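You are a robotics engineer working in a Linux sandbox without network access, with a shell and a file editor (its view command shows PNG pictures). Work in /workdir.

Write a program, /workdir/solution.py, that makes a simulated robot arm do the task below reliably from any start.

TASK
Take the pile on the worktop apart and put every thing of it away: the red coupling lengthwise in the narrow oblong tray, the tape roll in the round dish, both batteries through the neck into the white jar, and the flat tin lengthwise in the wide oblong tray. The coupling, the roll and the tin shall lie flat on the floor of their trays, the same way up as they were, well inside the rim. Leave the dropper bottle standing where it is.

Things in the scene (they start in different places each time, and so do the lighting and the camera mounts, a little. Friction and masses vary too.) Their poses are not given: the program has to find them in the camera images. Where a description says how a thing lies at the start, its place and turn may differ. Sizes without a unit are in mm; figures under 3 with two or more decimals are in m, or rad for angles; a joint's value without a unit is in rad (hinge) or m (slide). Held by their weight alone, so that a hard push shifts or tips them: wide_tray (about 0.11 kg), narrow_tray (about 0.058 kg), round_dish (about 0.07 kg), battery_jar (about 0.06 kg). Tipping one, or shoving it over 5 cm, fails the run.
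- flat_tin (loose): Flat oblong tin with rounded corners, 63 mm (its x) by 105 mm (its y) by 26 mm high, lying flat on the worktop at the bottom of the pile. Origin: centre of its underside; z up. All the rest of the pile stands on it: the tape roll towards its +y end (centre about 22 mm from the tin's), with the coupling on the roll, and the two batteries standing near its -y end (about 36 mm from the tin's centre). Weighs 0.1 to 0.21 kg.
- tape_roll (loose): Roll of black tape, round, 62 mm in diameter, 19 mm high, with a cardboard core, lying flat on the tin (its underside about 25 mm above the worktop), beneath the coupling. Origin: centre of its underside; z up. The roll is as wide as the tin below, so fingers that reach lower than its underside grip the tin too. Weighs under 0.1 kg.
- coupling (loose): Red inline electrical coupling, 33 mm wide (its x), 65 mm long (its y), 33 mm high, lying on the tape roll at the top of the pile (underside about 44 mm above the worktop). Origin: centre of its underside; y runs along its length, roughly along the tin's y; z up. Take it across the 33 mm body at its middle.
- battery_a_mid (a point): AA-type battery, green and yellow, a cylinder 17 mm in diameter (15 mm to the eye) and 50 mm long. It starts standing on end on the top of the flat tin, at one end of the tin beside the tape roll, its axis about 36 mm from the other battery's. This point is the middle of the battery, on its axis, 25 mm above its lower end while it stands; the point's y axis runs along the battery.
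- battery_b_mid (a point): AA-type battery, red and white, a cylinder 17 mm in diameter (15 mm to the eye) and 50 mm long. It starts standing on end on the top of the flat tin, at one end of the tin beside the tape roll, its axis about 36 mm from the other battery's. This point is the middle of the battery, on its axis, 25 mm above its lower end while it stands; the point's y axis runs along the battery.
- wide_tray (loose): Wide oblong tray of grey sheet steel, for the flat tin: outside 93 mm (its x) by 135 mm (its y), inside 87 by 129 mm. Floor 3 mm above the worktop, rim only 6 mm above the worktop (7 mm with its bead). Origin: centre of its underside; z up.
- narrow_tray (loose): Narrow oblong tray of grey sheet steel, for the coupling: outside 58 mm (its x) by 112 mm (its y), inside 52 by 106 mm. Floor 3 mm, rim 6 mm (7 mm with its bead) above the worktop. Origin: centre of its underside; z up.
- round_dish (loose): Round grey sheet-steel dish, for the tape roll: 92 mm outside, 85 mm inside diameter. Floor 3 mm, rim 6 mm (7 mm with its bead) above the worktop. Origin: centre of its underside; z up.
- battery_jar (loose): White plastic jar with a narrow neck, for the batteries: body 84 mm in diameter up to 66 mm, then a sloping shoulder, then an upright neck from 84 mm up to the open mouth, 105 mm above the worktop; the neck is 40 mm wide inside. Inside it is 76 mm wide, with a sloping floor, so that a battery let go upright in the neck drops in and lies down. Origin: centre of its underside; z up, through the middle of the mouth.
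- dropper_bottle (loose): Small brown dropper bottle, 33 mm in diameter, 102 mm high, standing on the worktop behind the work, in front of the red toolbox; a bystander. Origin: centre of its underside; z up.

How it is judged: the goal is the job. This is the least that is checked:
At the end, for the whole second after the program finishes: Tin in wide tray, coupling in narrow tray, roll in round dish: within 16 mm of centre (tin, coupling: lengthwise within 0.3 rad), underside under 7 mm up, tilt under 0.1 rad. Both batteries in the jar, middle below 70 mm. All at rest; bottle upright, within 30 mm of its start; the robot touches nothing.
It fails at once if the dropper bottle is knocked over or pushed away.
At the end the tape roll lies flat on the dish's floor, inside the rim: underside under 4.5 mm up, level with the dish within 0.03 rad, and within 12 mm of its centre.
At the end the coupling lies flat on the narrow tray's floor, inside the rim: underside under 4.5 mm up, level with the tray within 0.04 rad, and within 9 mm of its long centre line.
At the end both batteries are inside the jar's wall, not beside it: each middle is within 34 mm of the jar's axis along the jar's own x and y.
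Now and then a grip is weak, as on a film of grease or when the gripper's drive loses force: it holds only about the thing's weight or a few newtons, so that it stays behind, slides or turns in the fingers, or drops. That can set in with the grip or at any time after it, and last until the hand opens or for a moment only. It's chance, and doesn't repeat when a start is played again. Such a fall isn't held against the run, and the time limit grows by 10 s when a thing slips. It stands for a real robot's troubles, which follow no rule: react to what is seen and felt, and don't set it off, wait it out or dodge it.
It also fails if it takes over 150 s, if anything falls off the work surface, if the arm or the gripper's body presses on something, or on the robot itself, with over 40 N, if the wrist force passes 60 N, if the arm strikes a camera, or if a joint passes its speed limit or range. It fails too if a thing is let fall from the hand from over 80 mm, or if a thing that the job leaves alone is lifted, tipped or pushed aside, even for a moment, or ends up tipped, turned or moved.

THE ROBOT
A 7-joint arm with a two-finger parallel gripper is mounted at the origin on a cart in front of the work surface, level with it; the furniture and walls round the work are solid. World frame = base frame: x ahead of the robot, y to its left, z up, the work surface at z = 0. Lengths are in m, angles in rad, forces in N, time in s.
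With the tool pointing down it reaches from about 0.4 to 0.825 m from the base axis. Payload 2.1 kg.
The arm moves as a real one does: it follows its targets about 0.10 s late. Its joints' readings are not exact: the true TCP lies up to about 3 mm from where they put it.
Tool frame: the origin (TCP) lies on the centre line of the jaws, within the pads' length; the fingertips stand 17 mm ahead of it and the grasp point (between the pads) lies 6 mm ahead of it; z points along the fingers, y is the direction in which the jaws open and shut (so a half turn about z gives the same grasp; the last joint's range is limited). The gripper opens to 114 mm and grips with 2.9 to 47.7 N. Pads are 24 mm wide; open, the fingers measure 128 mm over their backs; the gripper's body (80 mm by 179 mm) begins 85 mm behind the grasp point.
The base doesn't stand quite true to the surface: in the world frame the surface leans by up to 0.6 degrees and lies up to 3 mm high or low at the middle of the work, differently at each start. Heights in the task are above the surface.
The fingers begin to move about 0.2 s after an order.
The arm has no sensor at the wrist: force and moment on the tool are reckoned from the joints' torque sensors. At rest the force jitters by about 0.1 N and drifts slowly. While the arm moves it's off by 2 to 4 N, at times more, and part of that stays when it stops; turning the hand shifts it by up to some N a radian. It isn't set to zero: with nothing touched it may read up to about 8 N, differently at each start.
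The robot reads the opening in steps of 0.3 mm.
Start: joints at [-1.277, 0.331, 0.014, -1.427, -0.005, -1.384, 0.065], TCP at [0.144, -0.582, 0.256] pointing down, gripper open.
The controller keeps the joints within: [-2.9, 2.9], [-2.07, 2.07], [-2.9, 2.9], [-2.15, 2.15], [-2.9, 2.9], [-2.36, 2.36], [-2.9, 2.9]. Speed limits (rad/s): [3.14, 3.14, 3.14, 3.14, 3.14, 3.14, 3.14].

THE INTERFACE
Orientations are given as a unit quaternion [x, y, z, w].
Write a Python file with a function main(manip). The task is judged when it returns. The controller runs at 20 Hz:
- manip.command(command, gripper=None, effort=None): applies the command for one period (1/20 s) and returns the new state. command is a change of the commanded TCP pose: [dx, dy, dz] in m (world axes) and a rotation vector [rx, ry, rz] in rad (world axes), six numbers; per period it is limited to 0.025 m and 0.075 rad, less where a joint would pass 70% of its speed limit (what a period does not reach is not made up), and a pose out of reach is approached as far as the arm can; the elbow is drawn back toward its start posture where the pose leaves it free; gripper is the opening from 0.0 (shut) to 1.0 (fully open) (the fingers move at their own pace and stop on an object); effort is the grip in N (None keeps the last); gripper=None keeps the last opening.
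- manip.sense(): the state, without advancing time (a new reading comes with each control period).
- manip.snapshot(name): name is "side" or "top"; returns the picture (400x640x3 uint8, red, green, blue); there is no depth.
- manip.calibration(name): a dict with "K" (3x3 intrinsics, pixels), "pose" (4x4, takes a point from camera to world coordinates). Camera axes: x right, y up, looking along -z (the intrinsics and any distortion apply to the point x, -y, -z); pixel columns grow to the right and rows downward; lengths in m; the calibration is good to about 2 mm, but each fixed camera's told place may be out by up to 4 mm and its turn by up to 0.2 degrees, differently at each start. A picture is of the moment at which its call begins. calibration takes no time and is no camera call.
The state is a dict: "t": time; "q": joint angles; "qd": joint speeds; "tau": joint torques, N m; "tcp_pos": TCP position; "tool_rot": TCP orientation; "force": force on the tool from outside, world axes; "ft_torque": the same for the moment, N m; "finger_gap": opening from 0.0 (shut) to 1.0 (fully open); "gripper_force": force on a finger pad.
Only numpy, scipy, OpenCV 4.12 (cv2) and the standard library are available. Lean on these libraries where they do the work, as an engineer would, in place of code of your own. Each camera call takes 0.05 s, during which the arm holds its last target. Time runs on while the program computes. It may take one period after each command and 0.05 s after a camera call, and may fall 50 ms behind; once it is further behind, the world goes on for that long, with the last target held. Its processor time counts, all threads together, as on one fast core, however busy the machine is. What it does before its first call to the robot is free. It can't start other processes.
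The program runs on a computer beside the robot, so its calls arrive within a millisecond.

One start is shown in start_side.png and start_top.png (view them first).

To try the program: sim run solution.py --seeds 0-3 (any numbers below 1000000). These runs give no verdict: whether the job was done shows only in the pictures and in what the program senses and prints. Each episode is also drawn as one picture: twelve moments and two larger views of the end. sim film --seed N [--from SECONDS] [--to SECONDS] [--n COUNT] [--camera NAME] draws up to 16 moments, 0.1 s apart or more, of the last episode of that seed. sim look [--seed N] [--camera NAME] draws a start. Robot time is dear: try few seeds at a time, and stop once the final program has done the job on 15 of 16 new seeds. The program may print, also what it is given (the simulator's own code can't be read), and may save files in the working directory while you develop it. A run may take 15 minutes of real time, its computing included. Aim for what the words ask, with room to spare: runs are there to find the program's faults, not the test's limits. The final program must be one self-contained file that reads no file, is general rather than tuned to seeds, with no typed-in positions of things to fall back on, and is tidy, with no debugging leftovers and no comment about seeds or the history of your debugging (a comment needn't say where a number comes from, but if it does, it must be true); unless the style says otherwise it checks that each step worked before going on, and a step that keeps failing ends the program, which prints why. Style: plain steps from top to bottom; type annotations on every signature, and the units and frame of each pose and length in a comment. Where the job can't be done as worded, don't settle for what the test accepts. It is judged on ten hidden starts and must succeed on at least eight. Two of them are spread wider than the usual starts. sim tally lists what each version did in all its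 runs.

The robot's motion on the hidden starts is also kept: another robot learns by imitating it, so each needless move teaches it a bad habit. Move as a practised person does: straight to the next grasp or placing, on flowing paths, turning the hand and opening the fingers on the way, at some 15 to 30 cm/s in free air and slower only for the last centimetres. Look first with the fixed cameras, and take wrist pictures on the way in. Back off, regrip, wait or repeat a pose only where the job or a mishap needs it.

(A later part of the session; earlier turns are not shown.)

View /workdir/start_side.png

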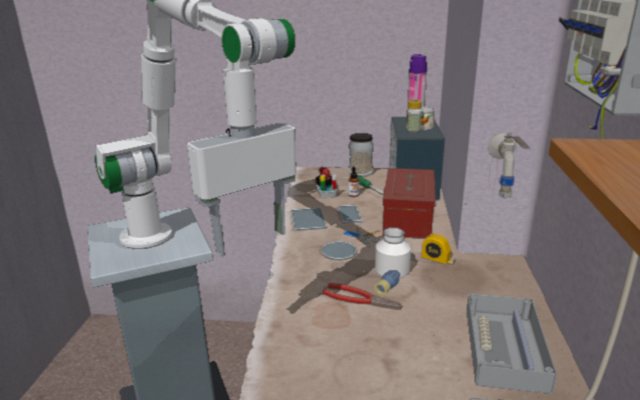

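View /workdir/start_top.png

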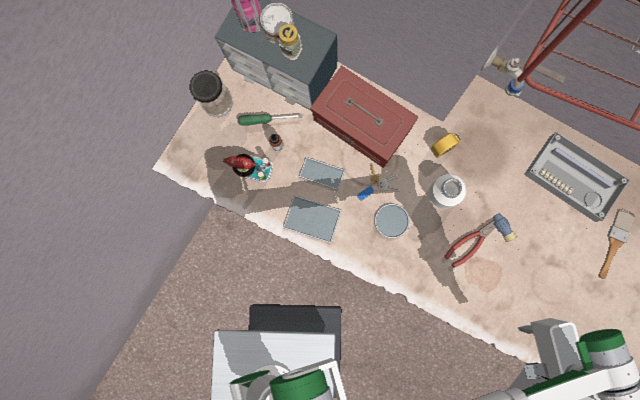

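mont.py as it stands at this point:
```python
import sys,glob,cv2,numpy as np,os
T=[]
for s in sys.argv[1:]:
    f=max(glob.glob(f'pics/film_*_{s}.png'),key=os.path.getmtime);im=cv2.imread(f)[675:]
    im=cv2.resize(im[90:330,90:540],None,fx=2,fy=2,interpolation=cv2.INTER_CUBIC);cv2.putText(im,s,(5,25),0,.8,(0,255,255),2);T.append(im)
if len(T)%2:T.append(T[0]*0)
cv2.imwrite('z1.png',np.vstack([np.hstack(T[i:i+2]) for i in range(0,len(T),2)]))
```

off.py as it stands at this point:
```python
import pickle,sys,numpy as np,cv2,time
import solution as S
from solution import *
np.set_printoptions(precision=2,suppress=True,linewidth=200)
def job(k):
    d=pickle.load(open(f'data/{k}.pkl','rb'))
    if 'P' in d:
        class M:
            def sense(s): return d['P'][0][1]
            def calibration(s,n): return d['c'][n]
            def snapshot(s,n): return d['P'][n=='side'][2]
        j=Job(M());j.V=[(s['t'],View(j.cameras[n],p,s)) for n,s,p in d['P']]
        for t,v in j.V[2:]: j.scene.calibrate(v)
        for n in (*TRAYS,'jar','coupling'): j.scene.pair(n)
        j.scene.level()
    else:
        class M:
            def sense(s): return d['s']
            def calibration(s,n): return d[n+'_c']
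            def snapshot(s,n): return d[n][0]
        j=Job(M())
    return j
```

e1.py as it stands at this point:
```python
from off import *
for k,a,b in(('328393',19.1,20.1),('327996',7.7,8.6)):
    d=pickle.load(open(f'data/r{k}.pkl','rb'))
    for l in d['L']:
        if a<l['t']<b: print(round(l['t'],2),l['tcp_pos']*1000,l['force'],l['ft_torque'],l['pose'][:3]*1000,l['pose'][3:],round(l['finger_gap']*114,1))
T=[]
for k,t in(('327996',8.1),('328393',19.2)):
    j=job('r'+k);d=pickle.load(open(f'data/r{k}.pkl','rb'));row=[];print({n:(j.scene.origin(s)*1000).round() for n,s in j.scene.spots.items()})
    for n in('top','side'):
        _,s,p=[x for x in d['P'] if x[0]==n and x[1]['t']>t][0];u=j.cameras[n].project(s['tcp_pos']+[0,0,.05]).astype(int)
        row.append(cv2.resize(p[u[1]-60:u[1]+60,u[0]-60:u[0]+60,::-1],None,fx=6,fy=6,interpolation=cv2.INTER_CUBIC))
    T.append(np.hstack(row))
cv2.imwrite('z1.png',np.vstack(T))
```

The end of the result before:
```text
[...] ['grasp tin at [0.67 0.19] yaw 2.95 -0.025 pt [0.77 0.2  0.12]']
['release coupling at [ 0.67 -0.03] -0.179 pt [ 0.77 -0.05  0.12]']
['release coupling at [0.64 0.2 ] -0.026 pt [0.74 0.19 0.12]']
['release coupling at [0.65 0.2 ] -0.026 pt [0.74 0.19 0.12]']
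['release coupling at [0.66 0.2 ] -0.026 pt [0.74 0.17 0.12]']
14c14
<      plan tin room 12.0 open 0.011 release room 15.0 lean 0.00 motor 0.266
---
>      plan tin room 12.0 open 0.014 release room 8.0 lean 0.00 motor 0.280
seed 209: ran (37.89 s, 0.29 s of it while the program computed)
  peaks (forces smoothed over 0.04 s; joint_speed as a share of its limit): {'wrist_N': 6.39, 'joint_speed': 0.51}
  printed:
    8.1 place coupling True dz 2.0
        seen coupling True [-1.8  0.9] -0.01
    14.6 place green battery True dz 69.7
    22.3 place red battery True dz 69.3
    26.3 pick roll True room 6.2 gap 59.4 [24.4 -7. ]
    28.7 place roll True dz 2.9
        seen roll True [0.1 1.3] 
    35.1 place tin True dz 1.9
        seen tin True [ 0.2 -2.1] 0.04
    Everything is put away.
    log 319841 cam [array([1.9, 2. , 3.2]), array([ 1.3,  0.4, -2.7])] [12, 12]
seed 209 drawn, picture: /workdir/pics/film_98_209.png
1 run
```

```bash
cd /workdir && md5sum solution.py; sim run solution.py --seeds 300-305 | cut -c1-200 | grep -v -E 'drawn|printed:'; python mont.py 300 301 302 303 304 305
```

View /workdir/z1.png

```text
7355b3cff254e7dce451094f8ed4dbd9  solution.py
seed 300: ran (38.25 s, 0.3 s of it while the program computed)
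  peaks (forces smoothed over 0.04 s; joint_speed as a share of its limit): {'wrist_N': 2.64, 'joint_speed': 0.37}
    Everything is put away.
seed 301: ran (43.48 s, 0.38 s of it while the program computed)
  peaks (forces smoothed over 0.04 s; joint_speed as a share of its limit): {'wrist_N': 36.9, 'joint_speed': 0.31}
    red battery: the fingers met something on the way down
    roll: the grip is weak; setting it down to grip again
    roll: slipped out of the fingers
    Everything is put away.
seed 302: ran (41.67 s, 0.32 s of it while the program computed)
  peaks (forces smoothed over 0.04 s; joint_speed as a share of its limit): {'wrist_N': 6.36, 'joint_speed': 0.45}
    tin: slipped out of the fingers
    tin: slipped out of the fingers
    Everything is put away.
seed 303: ran (30.57 s, 0.33 s of it while the program computed)
  peaks (forces smoothed over 0.04 s; joint_speed as a share of its limit): {'wrist_N': 7.62, 'joint_speed': 0.28}
    Everything is put away.
seed 304: ran (36.41 s, 0.46 s of it while the program computed)
  peaks (forces smoothed over 0.04 s; joint_speed as a share of its limit): {'wrist_N': 7.01, 'joint_speed': 0.36}
    green battery: the grip is weak; setting it down to grip again
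    green battery: the jaws closed to 1 mm
    Stopped: the green battery is nowhere to be seen, or not the right way up
seed 305: ran (29.85 s, 0.3 s of it while the program computed)
  peaks (forces smoothed over 0.04 s; joint_speed as a share of its limit): {'wrist_N': 3.07, 'joint_speed': 0.55}
    Everything is put away.
6 run
```

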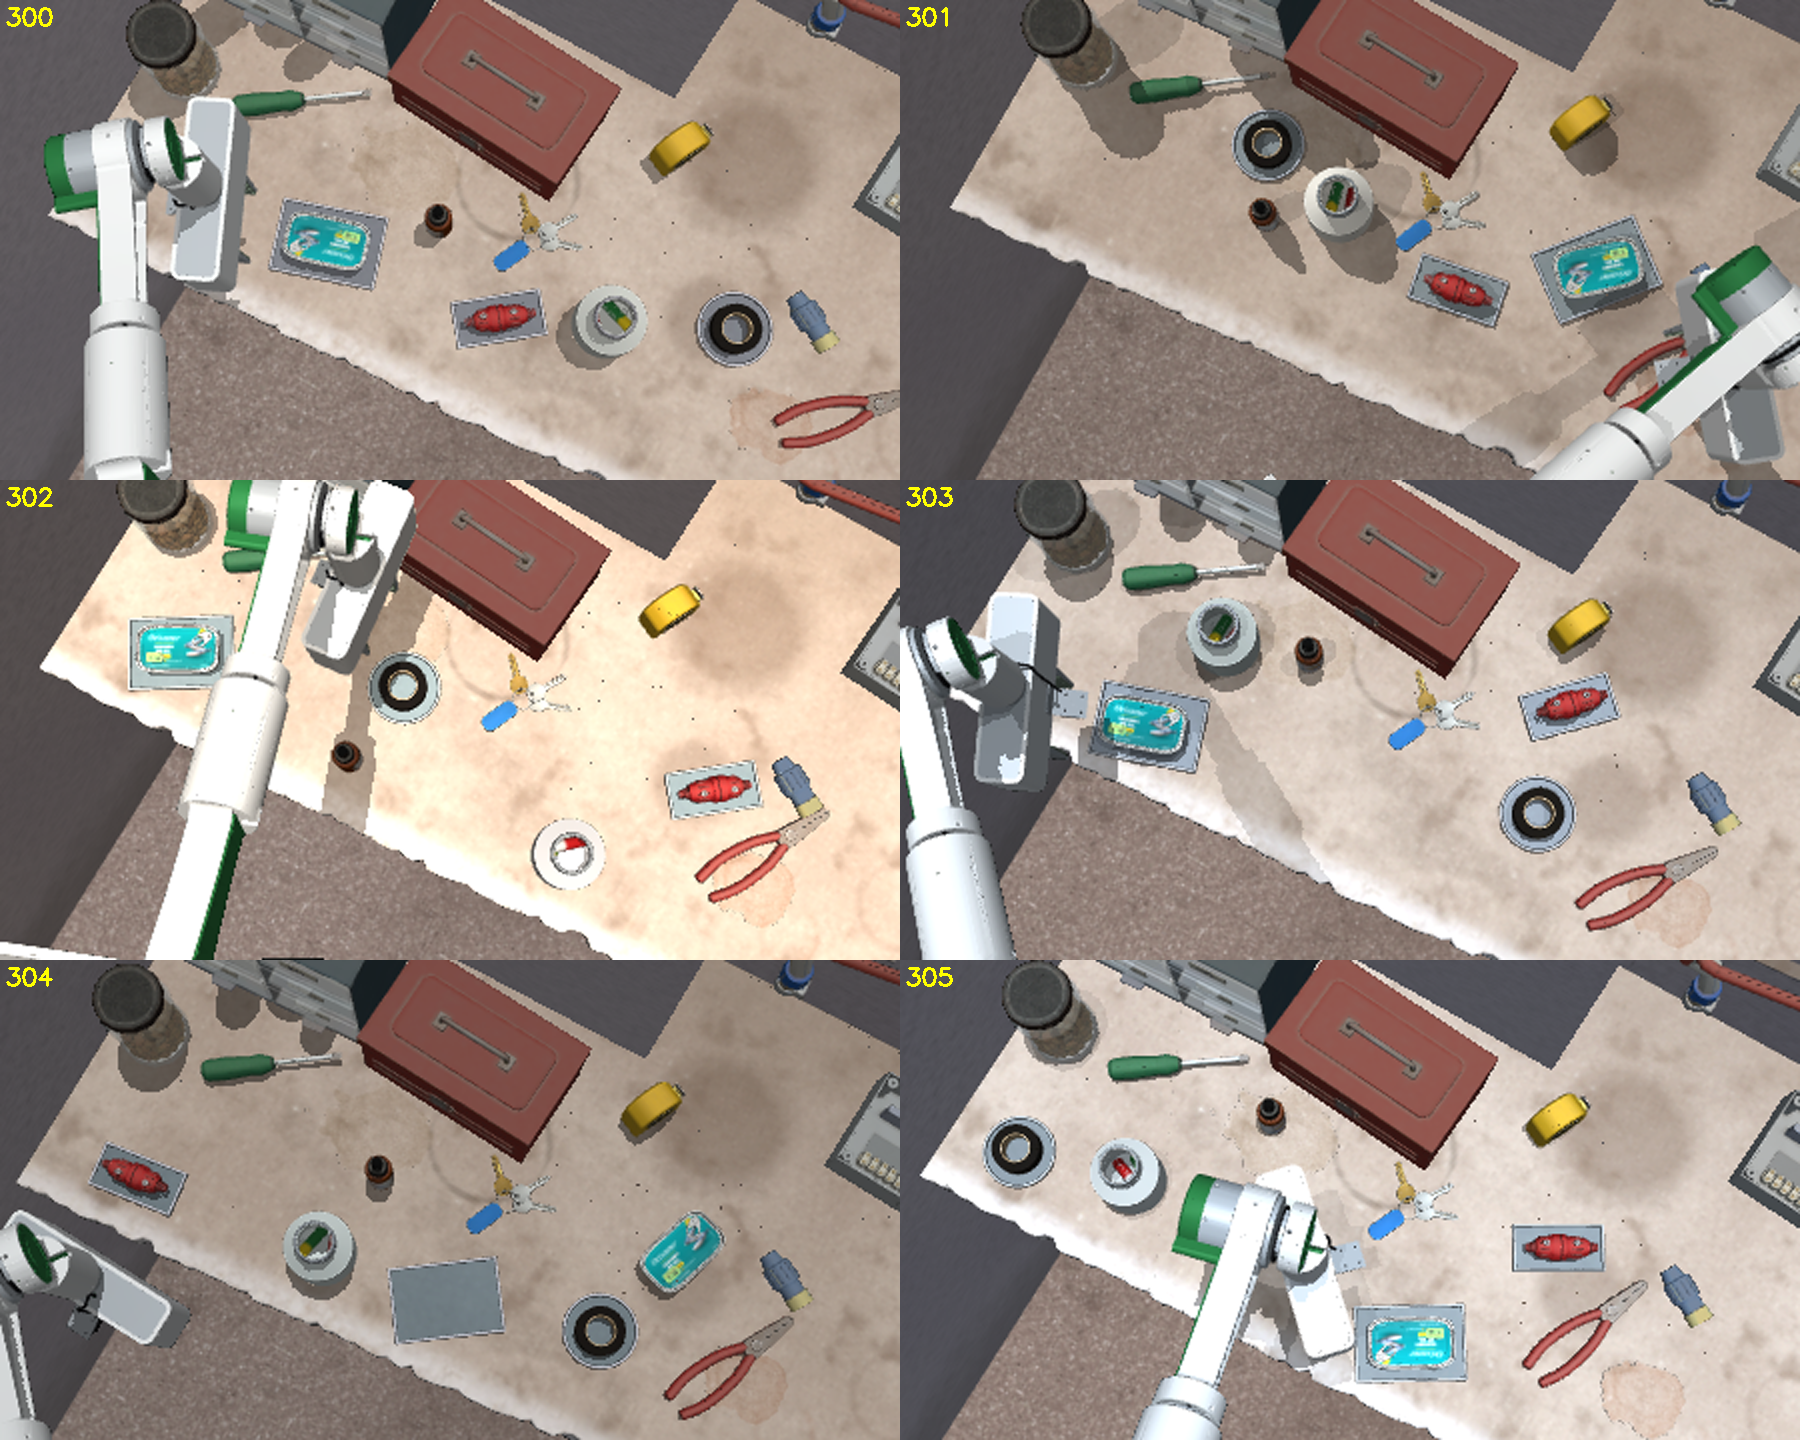

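```bash
cd /workdir && sim film --seed 304 --from 9 --to 33 --n 16 --camera top; sim film --seed 301 --from 10 --to 19 --n 16 --camera top
```

```text
picture: /workdir/pics/part_3_304.png
picture: /workdir/pics/part_4_301.png
```

View /workdir/pics/part_3_304.png

View /workdir/pics/part_4_301.png

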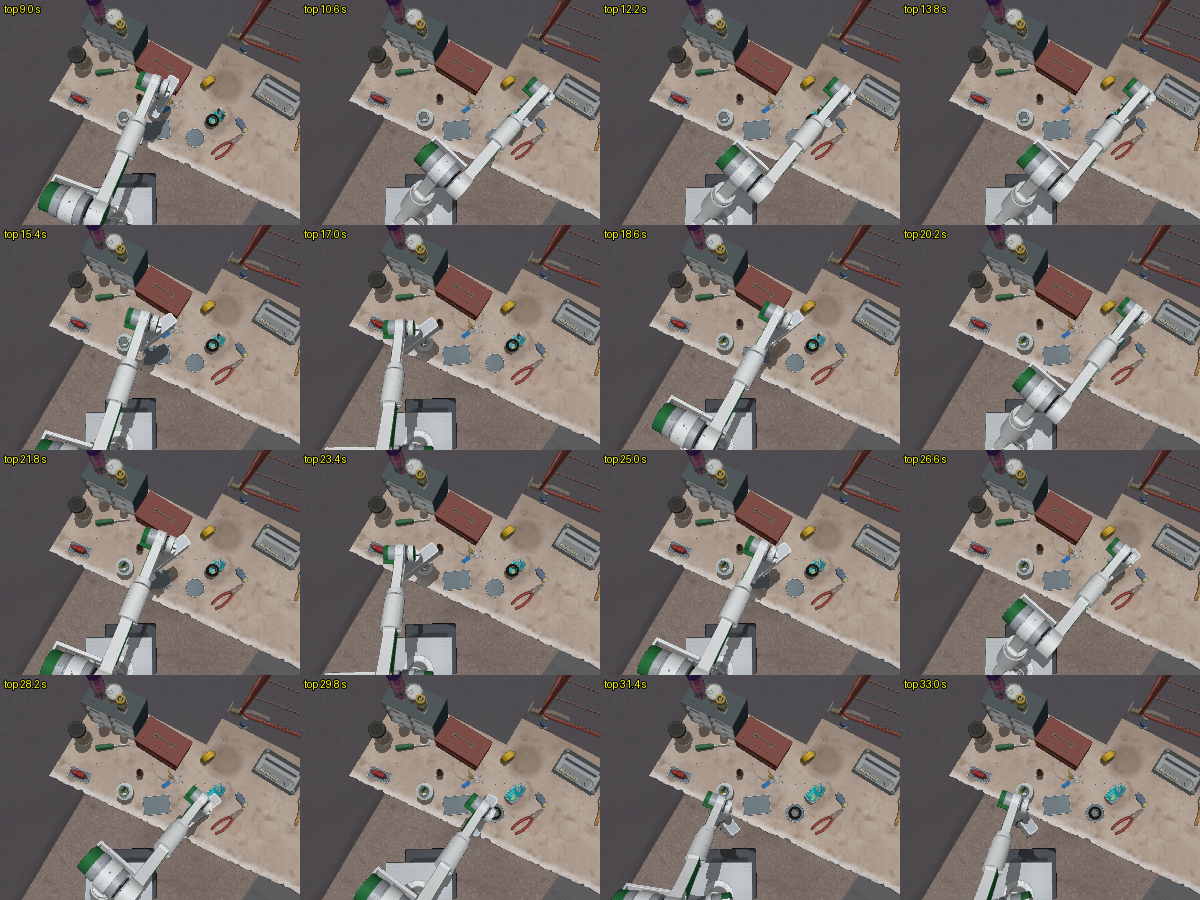

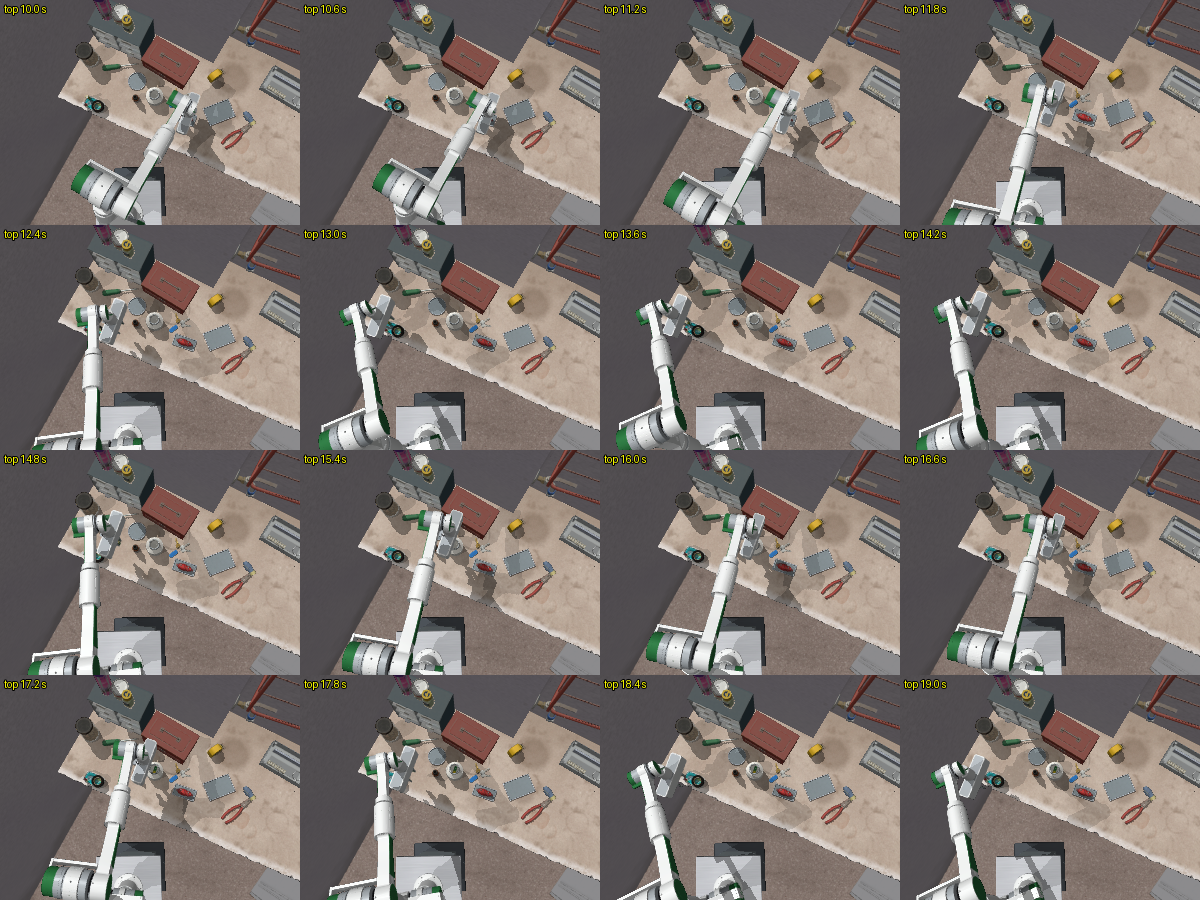

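```bash
cd /workdir && for s in 301 304; do sim run dev.py --seeds $s | cut -c1-260; done
```

```text
seed 301: ran (40.03 s, 0.38 s of it while the program computed)
  peaks (forces smoothed over 0.04 s; joint_speed as a share of its limit): {'wrist_N': 9.15, 'joint_speed': 0.57}
  printed:
    10.6 place coupling True dz 3.3
        seen coupling True [ 1.9 -1.2] -0.01
    16.5 place green battery True dz 69.9
      18.7 touched above goal 13.1
    red battery: the fingers met something on the way down
    18.7 pick red battery False room 38.0 gap 41.1 [-111.2    0. ]
        seen coupling True [ 2.1 -0.6] -0.02
        noted red battery standing [532.8 204.3  22.6] 0.00 0.025
      20.3 searched {'roll': (array([518.4, 139.4,  22.7]), np.float64(0.0)), 'tin': (array([525.5, 161.1,  -2.3]), np.float64(2.84)), 'red battery': (array([532.8, 204.3,  22.6]), np.float64(0.0))}
    25.5 place red battery True dz 70.5
    30.7 place roll True dz 2.6
        seen roll True [-1.2  0.2] 
      37.0 touched above goal 2.4
    37.3 place tin True dz 3.4
        seen tin True [1.1 1.9] 0.01
    Everything is put away.
    log 325968 cam [array([1.7, 5. , 1.3]), array([ 1.6, -3.8, -2.4])] [13, 13]
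    weak force at [13.9] 48
seed 301 drawn, picture: /workdir/pics/film_105_301.png
1 run
seed 304: ran (33.78 s, 0.43 s of it while the program computed)
  peaks (forces smoothed over 0.04 s; joint_speed as a share of its limit): {'wrist_N': 6.73, 'joint_speed': 0.36}
  printed:
      6.5 touched above goal 4.3
    6.8 place coupling True dz 6.0
        seen coupling True [-1.   1.3] -0.01
    14.4 place green battery True dz 70.8
        noted green battery lying [349.2 -31.2   0.2] 0.73 0.0
    21.0 place red battery True dz 69.6
        noted green battery lying [316.9  14.8   0.5] 0.68 0.0
    26.2 place roll True dz 3.1
        seen roll True [-1.4  1.1] 
    green battery: the jaws closed to 1 mm
    29.8 pick green battery False room 2.5 gap 8.6 [-51.   17.2]
        seen roll True [-1.6  1.1] 
        seen coupling True [-1.1  0.8] -0.02
    Stopped: the green battery is nowhere to be seen, or not the right way up
    log 311440 cam [array([ 1.1, -1.8,  0.8]), array([ 0. , -1.4, -0.7])] [13, 13]
seed 304 drawn, picture: /workdir/pics/film_106_304.png
1 run
```

```bash
cd /workdir && cat > e1.py <<'E'
from off import *
d=pickle.load(open(f'data/r325968.pkl','rb'))
for l in d['L']:
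    if 18.1<l['t']<18.9 or 12.6<l['t']<13.3 or 21.6<l['t']<22.3:
        s=skeleton(np.array(l['q']));print(round(l['t'],2),l['tcp_pos']*1000,l['force'],l['ft_torque'],l['pose'][3:],'v',s[[1,2,3,4,5,7],:2]@LEFT*1000,np.array(l['q'])[2].round(2),'model %.0f'%(skeleton(joints_at(l['pose']))[7,:2]@LEFT*1000))
T=[]
for k,t in(('311440',16.5),('311440',25.5),('325968',18.7)):
    j=job('r'+k);d=pickle.load(open(f'data/r{k}.pkl','rb'))
    _,s,p=[x for x in d['P'] if x[0]=='top' and x[1]['t']>t][0];v=View(j.cameras['top'],p,s);im=p[...,::-1].copy()
    im=cv2.resize(im,None,fx=2,fy=2);c,_=cv2.findContours(cv2.resize(v.covered,None,fx=2,fy=2),1,1);cv2.drawContours(im,c,-1,(255,0,255))
    for P in([.349,-.031,0],[.317,.015,0]): cv2.circle(im,(v.camera.project(np.array(P))*2).astype(int).tolist(),10,(0,255,255))
    T.append(im[:,150:1000])
cv2.imwrite('z1.png',np.hstack(T[:2]))
E
python e1.py
```

View /workdir/z1.png

```text
12.61 [532.45  68.34 132.34] [-0.87 -1.54  0.73] [ 0.05  0.   -0.28] [-1.94  0.  ] v [ 52.83 132.81  82.69 352.53 326.07 392.22] 0.08 model 405
12.66 [535.32  81.51 129.53] [-0.95 -0.63  3.53] [-0.3  -0.33 -0.18] [-1.94  0.  ] v [ 52.07 137.11  88.07 364.8  338.97 403.55] 0.09 model 416
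12.71 [538.52  94.47 124.38] [-1.39 -1.98  2.29] [-0.14 -0.21 -0.46] [-1.94  0.  ] v [ 51.31 142.34  94.38 376.92 351.72 414.72] 0.1 model 428
12.76 [541.47 107.4  117.05] [-1.51 -1.22  3.31] [-0.32 -0.41 -0.36] [-1.94  0.  ] v [ 50.54 148.52 101.64 389.01 364.45 425.85] 0.1 model 439
12.81 [544.15 120.31 108.47] [-0.28 -1.85  1.31] [-0.12 -0.16 -0.28] [-1.94  0.  ] v [ 49.74 155.38 109.57 401.05 377.13 436.92] 0.1 model 450
12.86 [546.61 132.95  99.99] [-2.58 -1.17  1.21] [-0.15 -0.27 -0.52] [-1.94  0.  ] v [ 48.96 162.41 117.65 412.81 389.53 447.74] 0.11 model 461
12.91 [549.02 145.02  92.81] [-2.16 -0.86  1.51] [-0.24 -0.32 -0.4 ] [-1.94  0.  ] v [ 48.2  169.05 125.26 423.96 401.27 457.99] 0.11 model 471
12.96 [551.68 156.16  87.56] [-1.45 -2.56  0.95] [-0.09 -0.22 -0.6 ] [-1.94  0.  ] v [ 47.5  174.81 131.92 434.03 411.88 467.26] 0.12 model 480
13.01 [554.88 166.01  84.15] [-1.44 -2.3   2.19] [-0.21 -0.34 -0.53] [-1.94  0.  ] v [ 46.89 179.51 137.36 442.6  420.89 475.16] 0.12 model 486
13.06 [556.9  173.49  82.16] [-1.49 -2.23  1.21] [-0.06 -0.23 -0.6 ] [-1.94  0.  ] v [ 46.39 183.2  141.64 449.49 428.13 481.54] 0.12 model 491
13.11 [558.31 178.64  80.67] [-1.57  0.27  2.31] [-0.3  -0.39 -0.23] [-1.94  0.  ] v [ 46.01 186.   144.84 454.42 433.29 486.11] 0.12 model 494
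13.16 [559.13 182.42  79.53] [-1.7   0.3   3.92] [-0.44 -0.56 -0.26] [-1.94  0.  ] v [ 45.74 187.99 147.11 457.86 436.89 489.32] 0.12 model 496
13.21 [559.57 184.57  78.75] [-1.54 -0.35  2.35] [-0.25 -0.36 -0.31] [-1.94  0.  ] v [ 45.55 189.31 148.6  459.92 439.03 491.24] 0.12 model 496
13.26 [560.   184.93  78.36] [-0.83 -1.52  2.21] [-0.22 -0.29 -0.31] [-1.94  0.  ] v [ 45.42 190.11 149.41 460.65 439.78 491.96] 0.11 model 496
18.11 [518.8  134.98 137.59] [ 0.43 -1.26  1.36] [-0.14 -0.17 -0.09] [-1.94  0.  ] v [ 46.37 139.56  95.31 399.6  376.19 434.72] 0.06 model 444
18.16 [516.14 147.95 137.69] [-1.85 -2.86  1.16] [-0.05 -0.14 -0.59] [-1.94  0.  ] v [ 45.43 140.79  97.85 409.01 386.32 443.04] 0.07 model 453
18.21 [514.36 160.51 137.61] [-0.11 -1.45  1.54] [-0.11 -0.17 -0.24] [-1.94  0.  ] v [ 44.53 142.35 100.66 418.12 396.13 451.11] 0.07 model 461
18.26 [512.67 171.89 136.58] [-1.23 -1.11  2.63] [-0.2  -0.28 -0.33] [-1.94  0.  ] v [ 43.69 144.29 103.75 426.41 405.05 458.44] 0.08 model 467
18.31 [511.48 181.64 133.63] [-1.74 -1.67  1.51] [-0.02 -0.12 -0.44] [-1.94  0.  ] v [ 42.96 146.84 107.27 433.45 412.64 464.66] 0.08 model 473
18.36 [511.67 189.72 128.99] [-1.99 -1.42  2.52] [-0.12 -0.24 -0.45] [-1.94  0.  ] v [ 42.35 150.18 111.36 439.39 419.01 469.95] 0.08 model 476
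18.41 [513.78 196.12 121.77] [-1.14 -1.38  2.64] [-0.18 -0.28 -0.32] [-1.94  0.  ] v [ 41.88 154.22 115.9  443.61 423.54 473.71] 0.08 model 479
18.46 [513.83 199.82 112.73] [ 1.09 -1.56  4.24] [-0.48 -0.54 -0.07] [-1.94  0.  ] v [ 41.55 158.56 120.58 446.39 426.53 476.18] 0.08 model 480
18.51 [512.57 201.92 103.55] [ 0.24 -1.31  3.49] [-0.42 -0.48 -0.21] [-1.94  0.  ] v [ 41.32 162.67 124.91 448.11 428.39 477.7 ] 0.08 model 480
18.56 [511.73 202.58  95.89] [1.15 1.01 3.8 ] [-0.53 -0.52  0.24] [-1.94  0.  ] v [ 41.16 166.09 128.4  448.85 429.19 478.35] 0.08 model 480
18.61 [511.32 201.94  90.27] [-4.95  2.39 22.  ] [-0.37 -0.92 -0.07] [-1.94  0.  ] v [ 41.06 168.66 130.94 448.89 429.23 478.38] 0.08 model 480
18.66 [516.6  200.07  89.68] [ 1.87 -0.   12.92] [-0.5  -1.09 -0.21] [-1.94  0.  ] v [ 40.99 169.54 131.68 448.62 429.05 477.97] 0.07 model 480
18.71 [515.64 197.47  89.99] [-0.58  0.35  8.27] [-0.52 -0.7  -0.01] [-1.94  0.  ] v [ 41.09 169.3  131.18 447.13 427.37 476.77] 0.07 model 480
18.76 [513.87 195.89  90.34] [-1.76 -0.37  6.75] [-0.46 -0.61 -0.2 ] [-1.94  0.  ] v [ 41.03 169.04 130.68 445.59 425.58 475.6 ] 0.06 model 480
18.81 [512.98 195.04  90.46] [-1.44  0.01  6.36] [-0.44 -0.59 -0.14] [-1.94  0.  ] v [ 40.99 169.02 130.59 445.16 425.09 475.26] 0.06 model 480
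18.86 [511.6  195.64  90.75] [0.89 0.53 5.26] [-0.41 -0.48  0.19] [-1.95  0.  ] v [ 40.97 168.79 130.41 445.31 425.22 475.43] 0.06 model 479
21.63 [532.27 167.08 129.04] [-2.95 -0.43  2.11] [-0.22 -0.28 -0.43] [-1.96  0.  ] v [ 44.1  158.16 116.38 432.62 410.58 465.67] 0.06 model 475
21.68 [533.54 178.7  121.11] [-0.71 -1.52  2.43] [-0.19 -0.27 -0.32] [-1.94  0.  ] v [ 43.45 163.48 122.75 441.8  420.38 473.93] 0.07 model 482
21.73 [535.24 189.08 111.77] [-2.84 -2.66  4.3 ] [-0.42 -0.6  -0.77] [-1.93  0.  ] v [ 42.89 168.97 129.12 449.4  428.52 480.73] 0.07 model 488
21.78 [534.82 196.69 102.52] [-1.36 -1.3   2.49] [-0.25 -0.38 -0.35] [-1.92  0.  ] v [ 42.41 174.11 134.96 455.35 434.9  486.04] 0.08 model 492
21.83 [534.03 201.71  94.59] [-0.74 -1.72  1.96] [-0.18 -0.33 -0.4 ] [-1.91  0.  ] v [ 42.05 178.37 139.7  459.44 439.29 489.67] 0.08 model 494
21.88 [533.38 204.28  88.75] [ 0.06 -2.17  2.01] [-0.22 -0.32 -0.3 ] [-1.91  0.  ] v [ 41.81 181.48 143.08 461.81 441.82 491.78] 0.08 model 496
21.93 [533.   205.52  84.9 ] [-1.05 -2.    3.38] [-0.39 -0.52 -0.39] [-1.91  0.  ] v [ 41.67 183.52 145.25 463.08 443.19 492.91] 0.08 model 496
21.98 [532.8  206.2   82.44] [-1.11  0.1   3.14] [-0.38 -0.46 -0.15] [-1.91  0.  ] v [ 41.57 184.83 146.62 463.72 443.86 493.51] 0.08 model 496
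22.03 [532.92 205.75  80.75] [-1.12 -1.12  3.24] [-0.37 -0.49 -0.33] [-1.91  0.  ] v [ 41.5  185.74 147.48 463.67 443.79 493.48] 0.08 model 496
22.08 [533.04 204.74  79.51] [-0.85  1.03  2.09] [-0.27 -0.29  0.04] [-1.91  0.  ] v [ 41.46 186.41 148.06 463.29 443.36 493.17] 0.07 model 496
22.13 [532.88 203.85  78.65] [-0.44 -0.5   2.12] [-0.27 -0.3  -0.09] [-1.91  0.  ] v [ 41.42 186.91 148.48 462.9  442.92 492.87] 0.07 model 496
22.18 [532.46 203.11  78.14] [0.39 0.45 2.31] [-0.28 -0.28  0.12] [-1.91  0.  ] v [ 41.37 187.28 148.78 462.63 442.61 492.68] 0.07 model 496
22.23 [531.87 202.52  77.84] [0.5  1.17 1.45] [-0.21 -0.18  0.25] [-1.91  0.  ] v [ 41.31 187.55 149.01 462.47 442.4  492.57] 0.07 model 496
```

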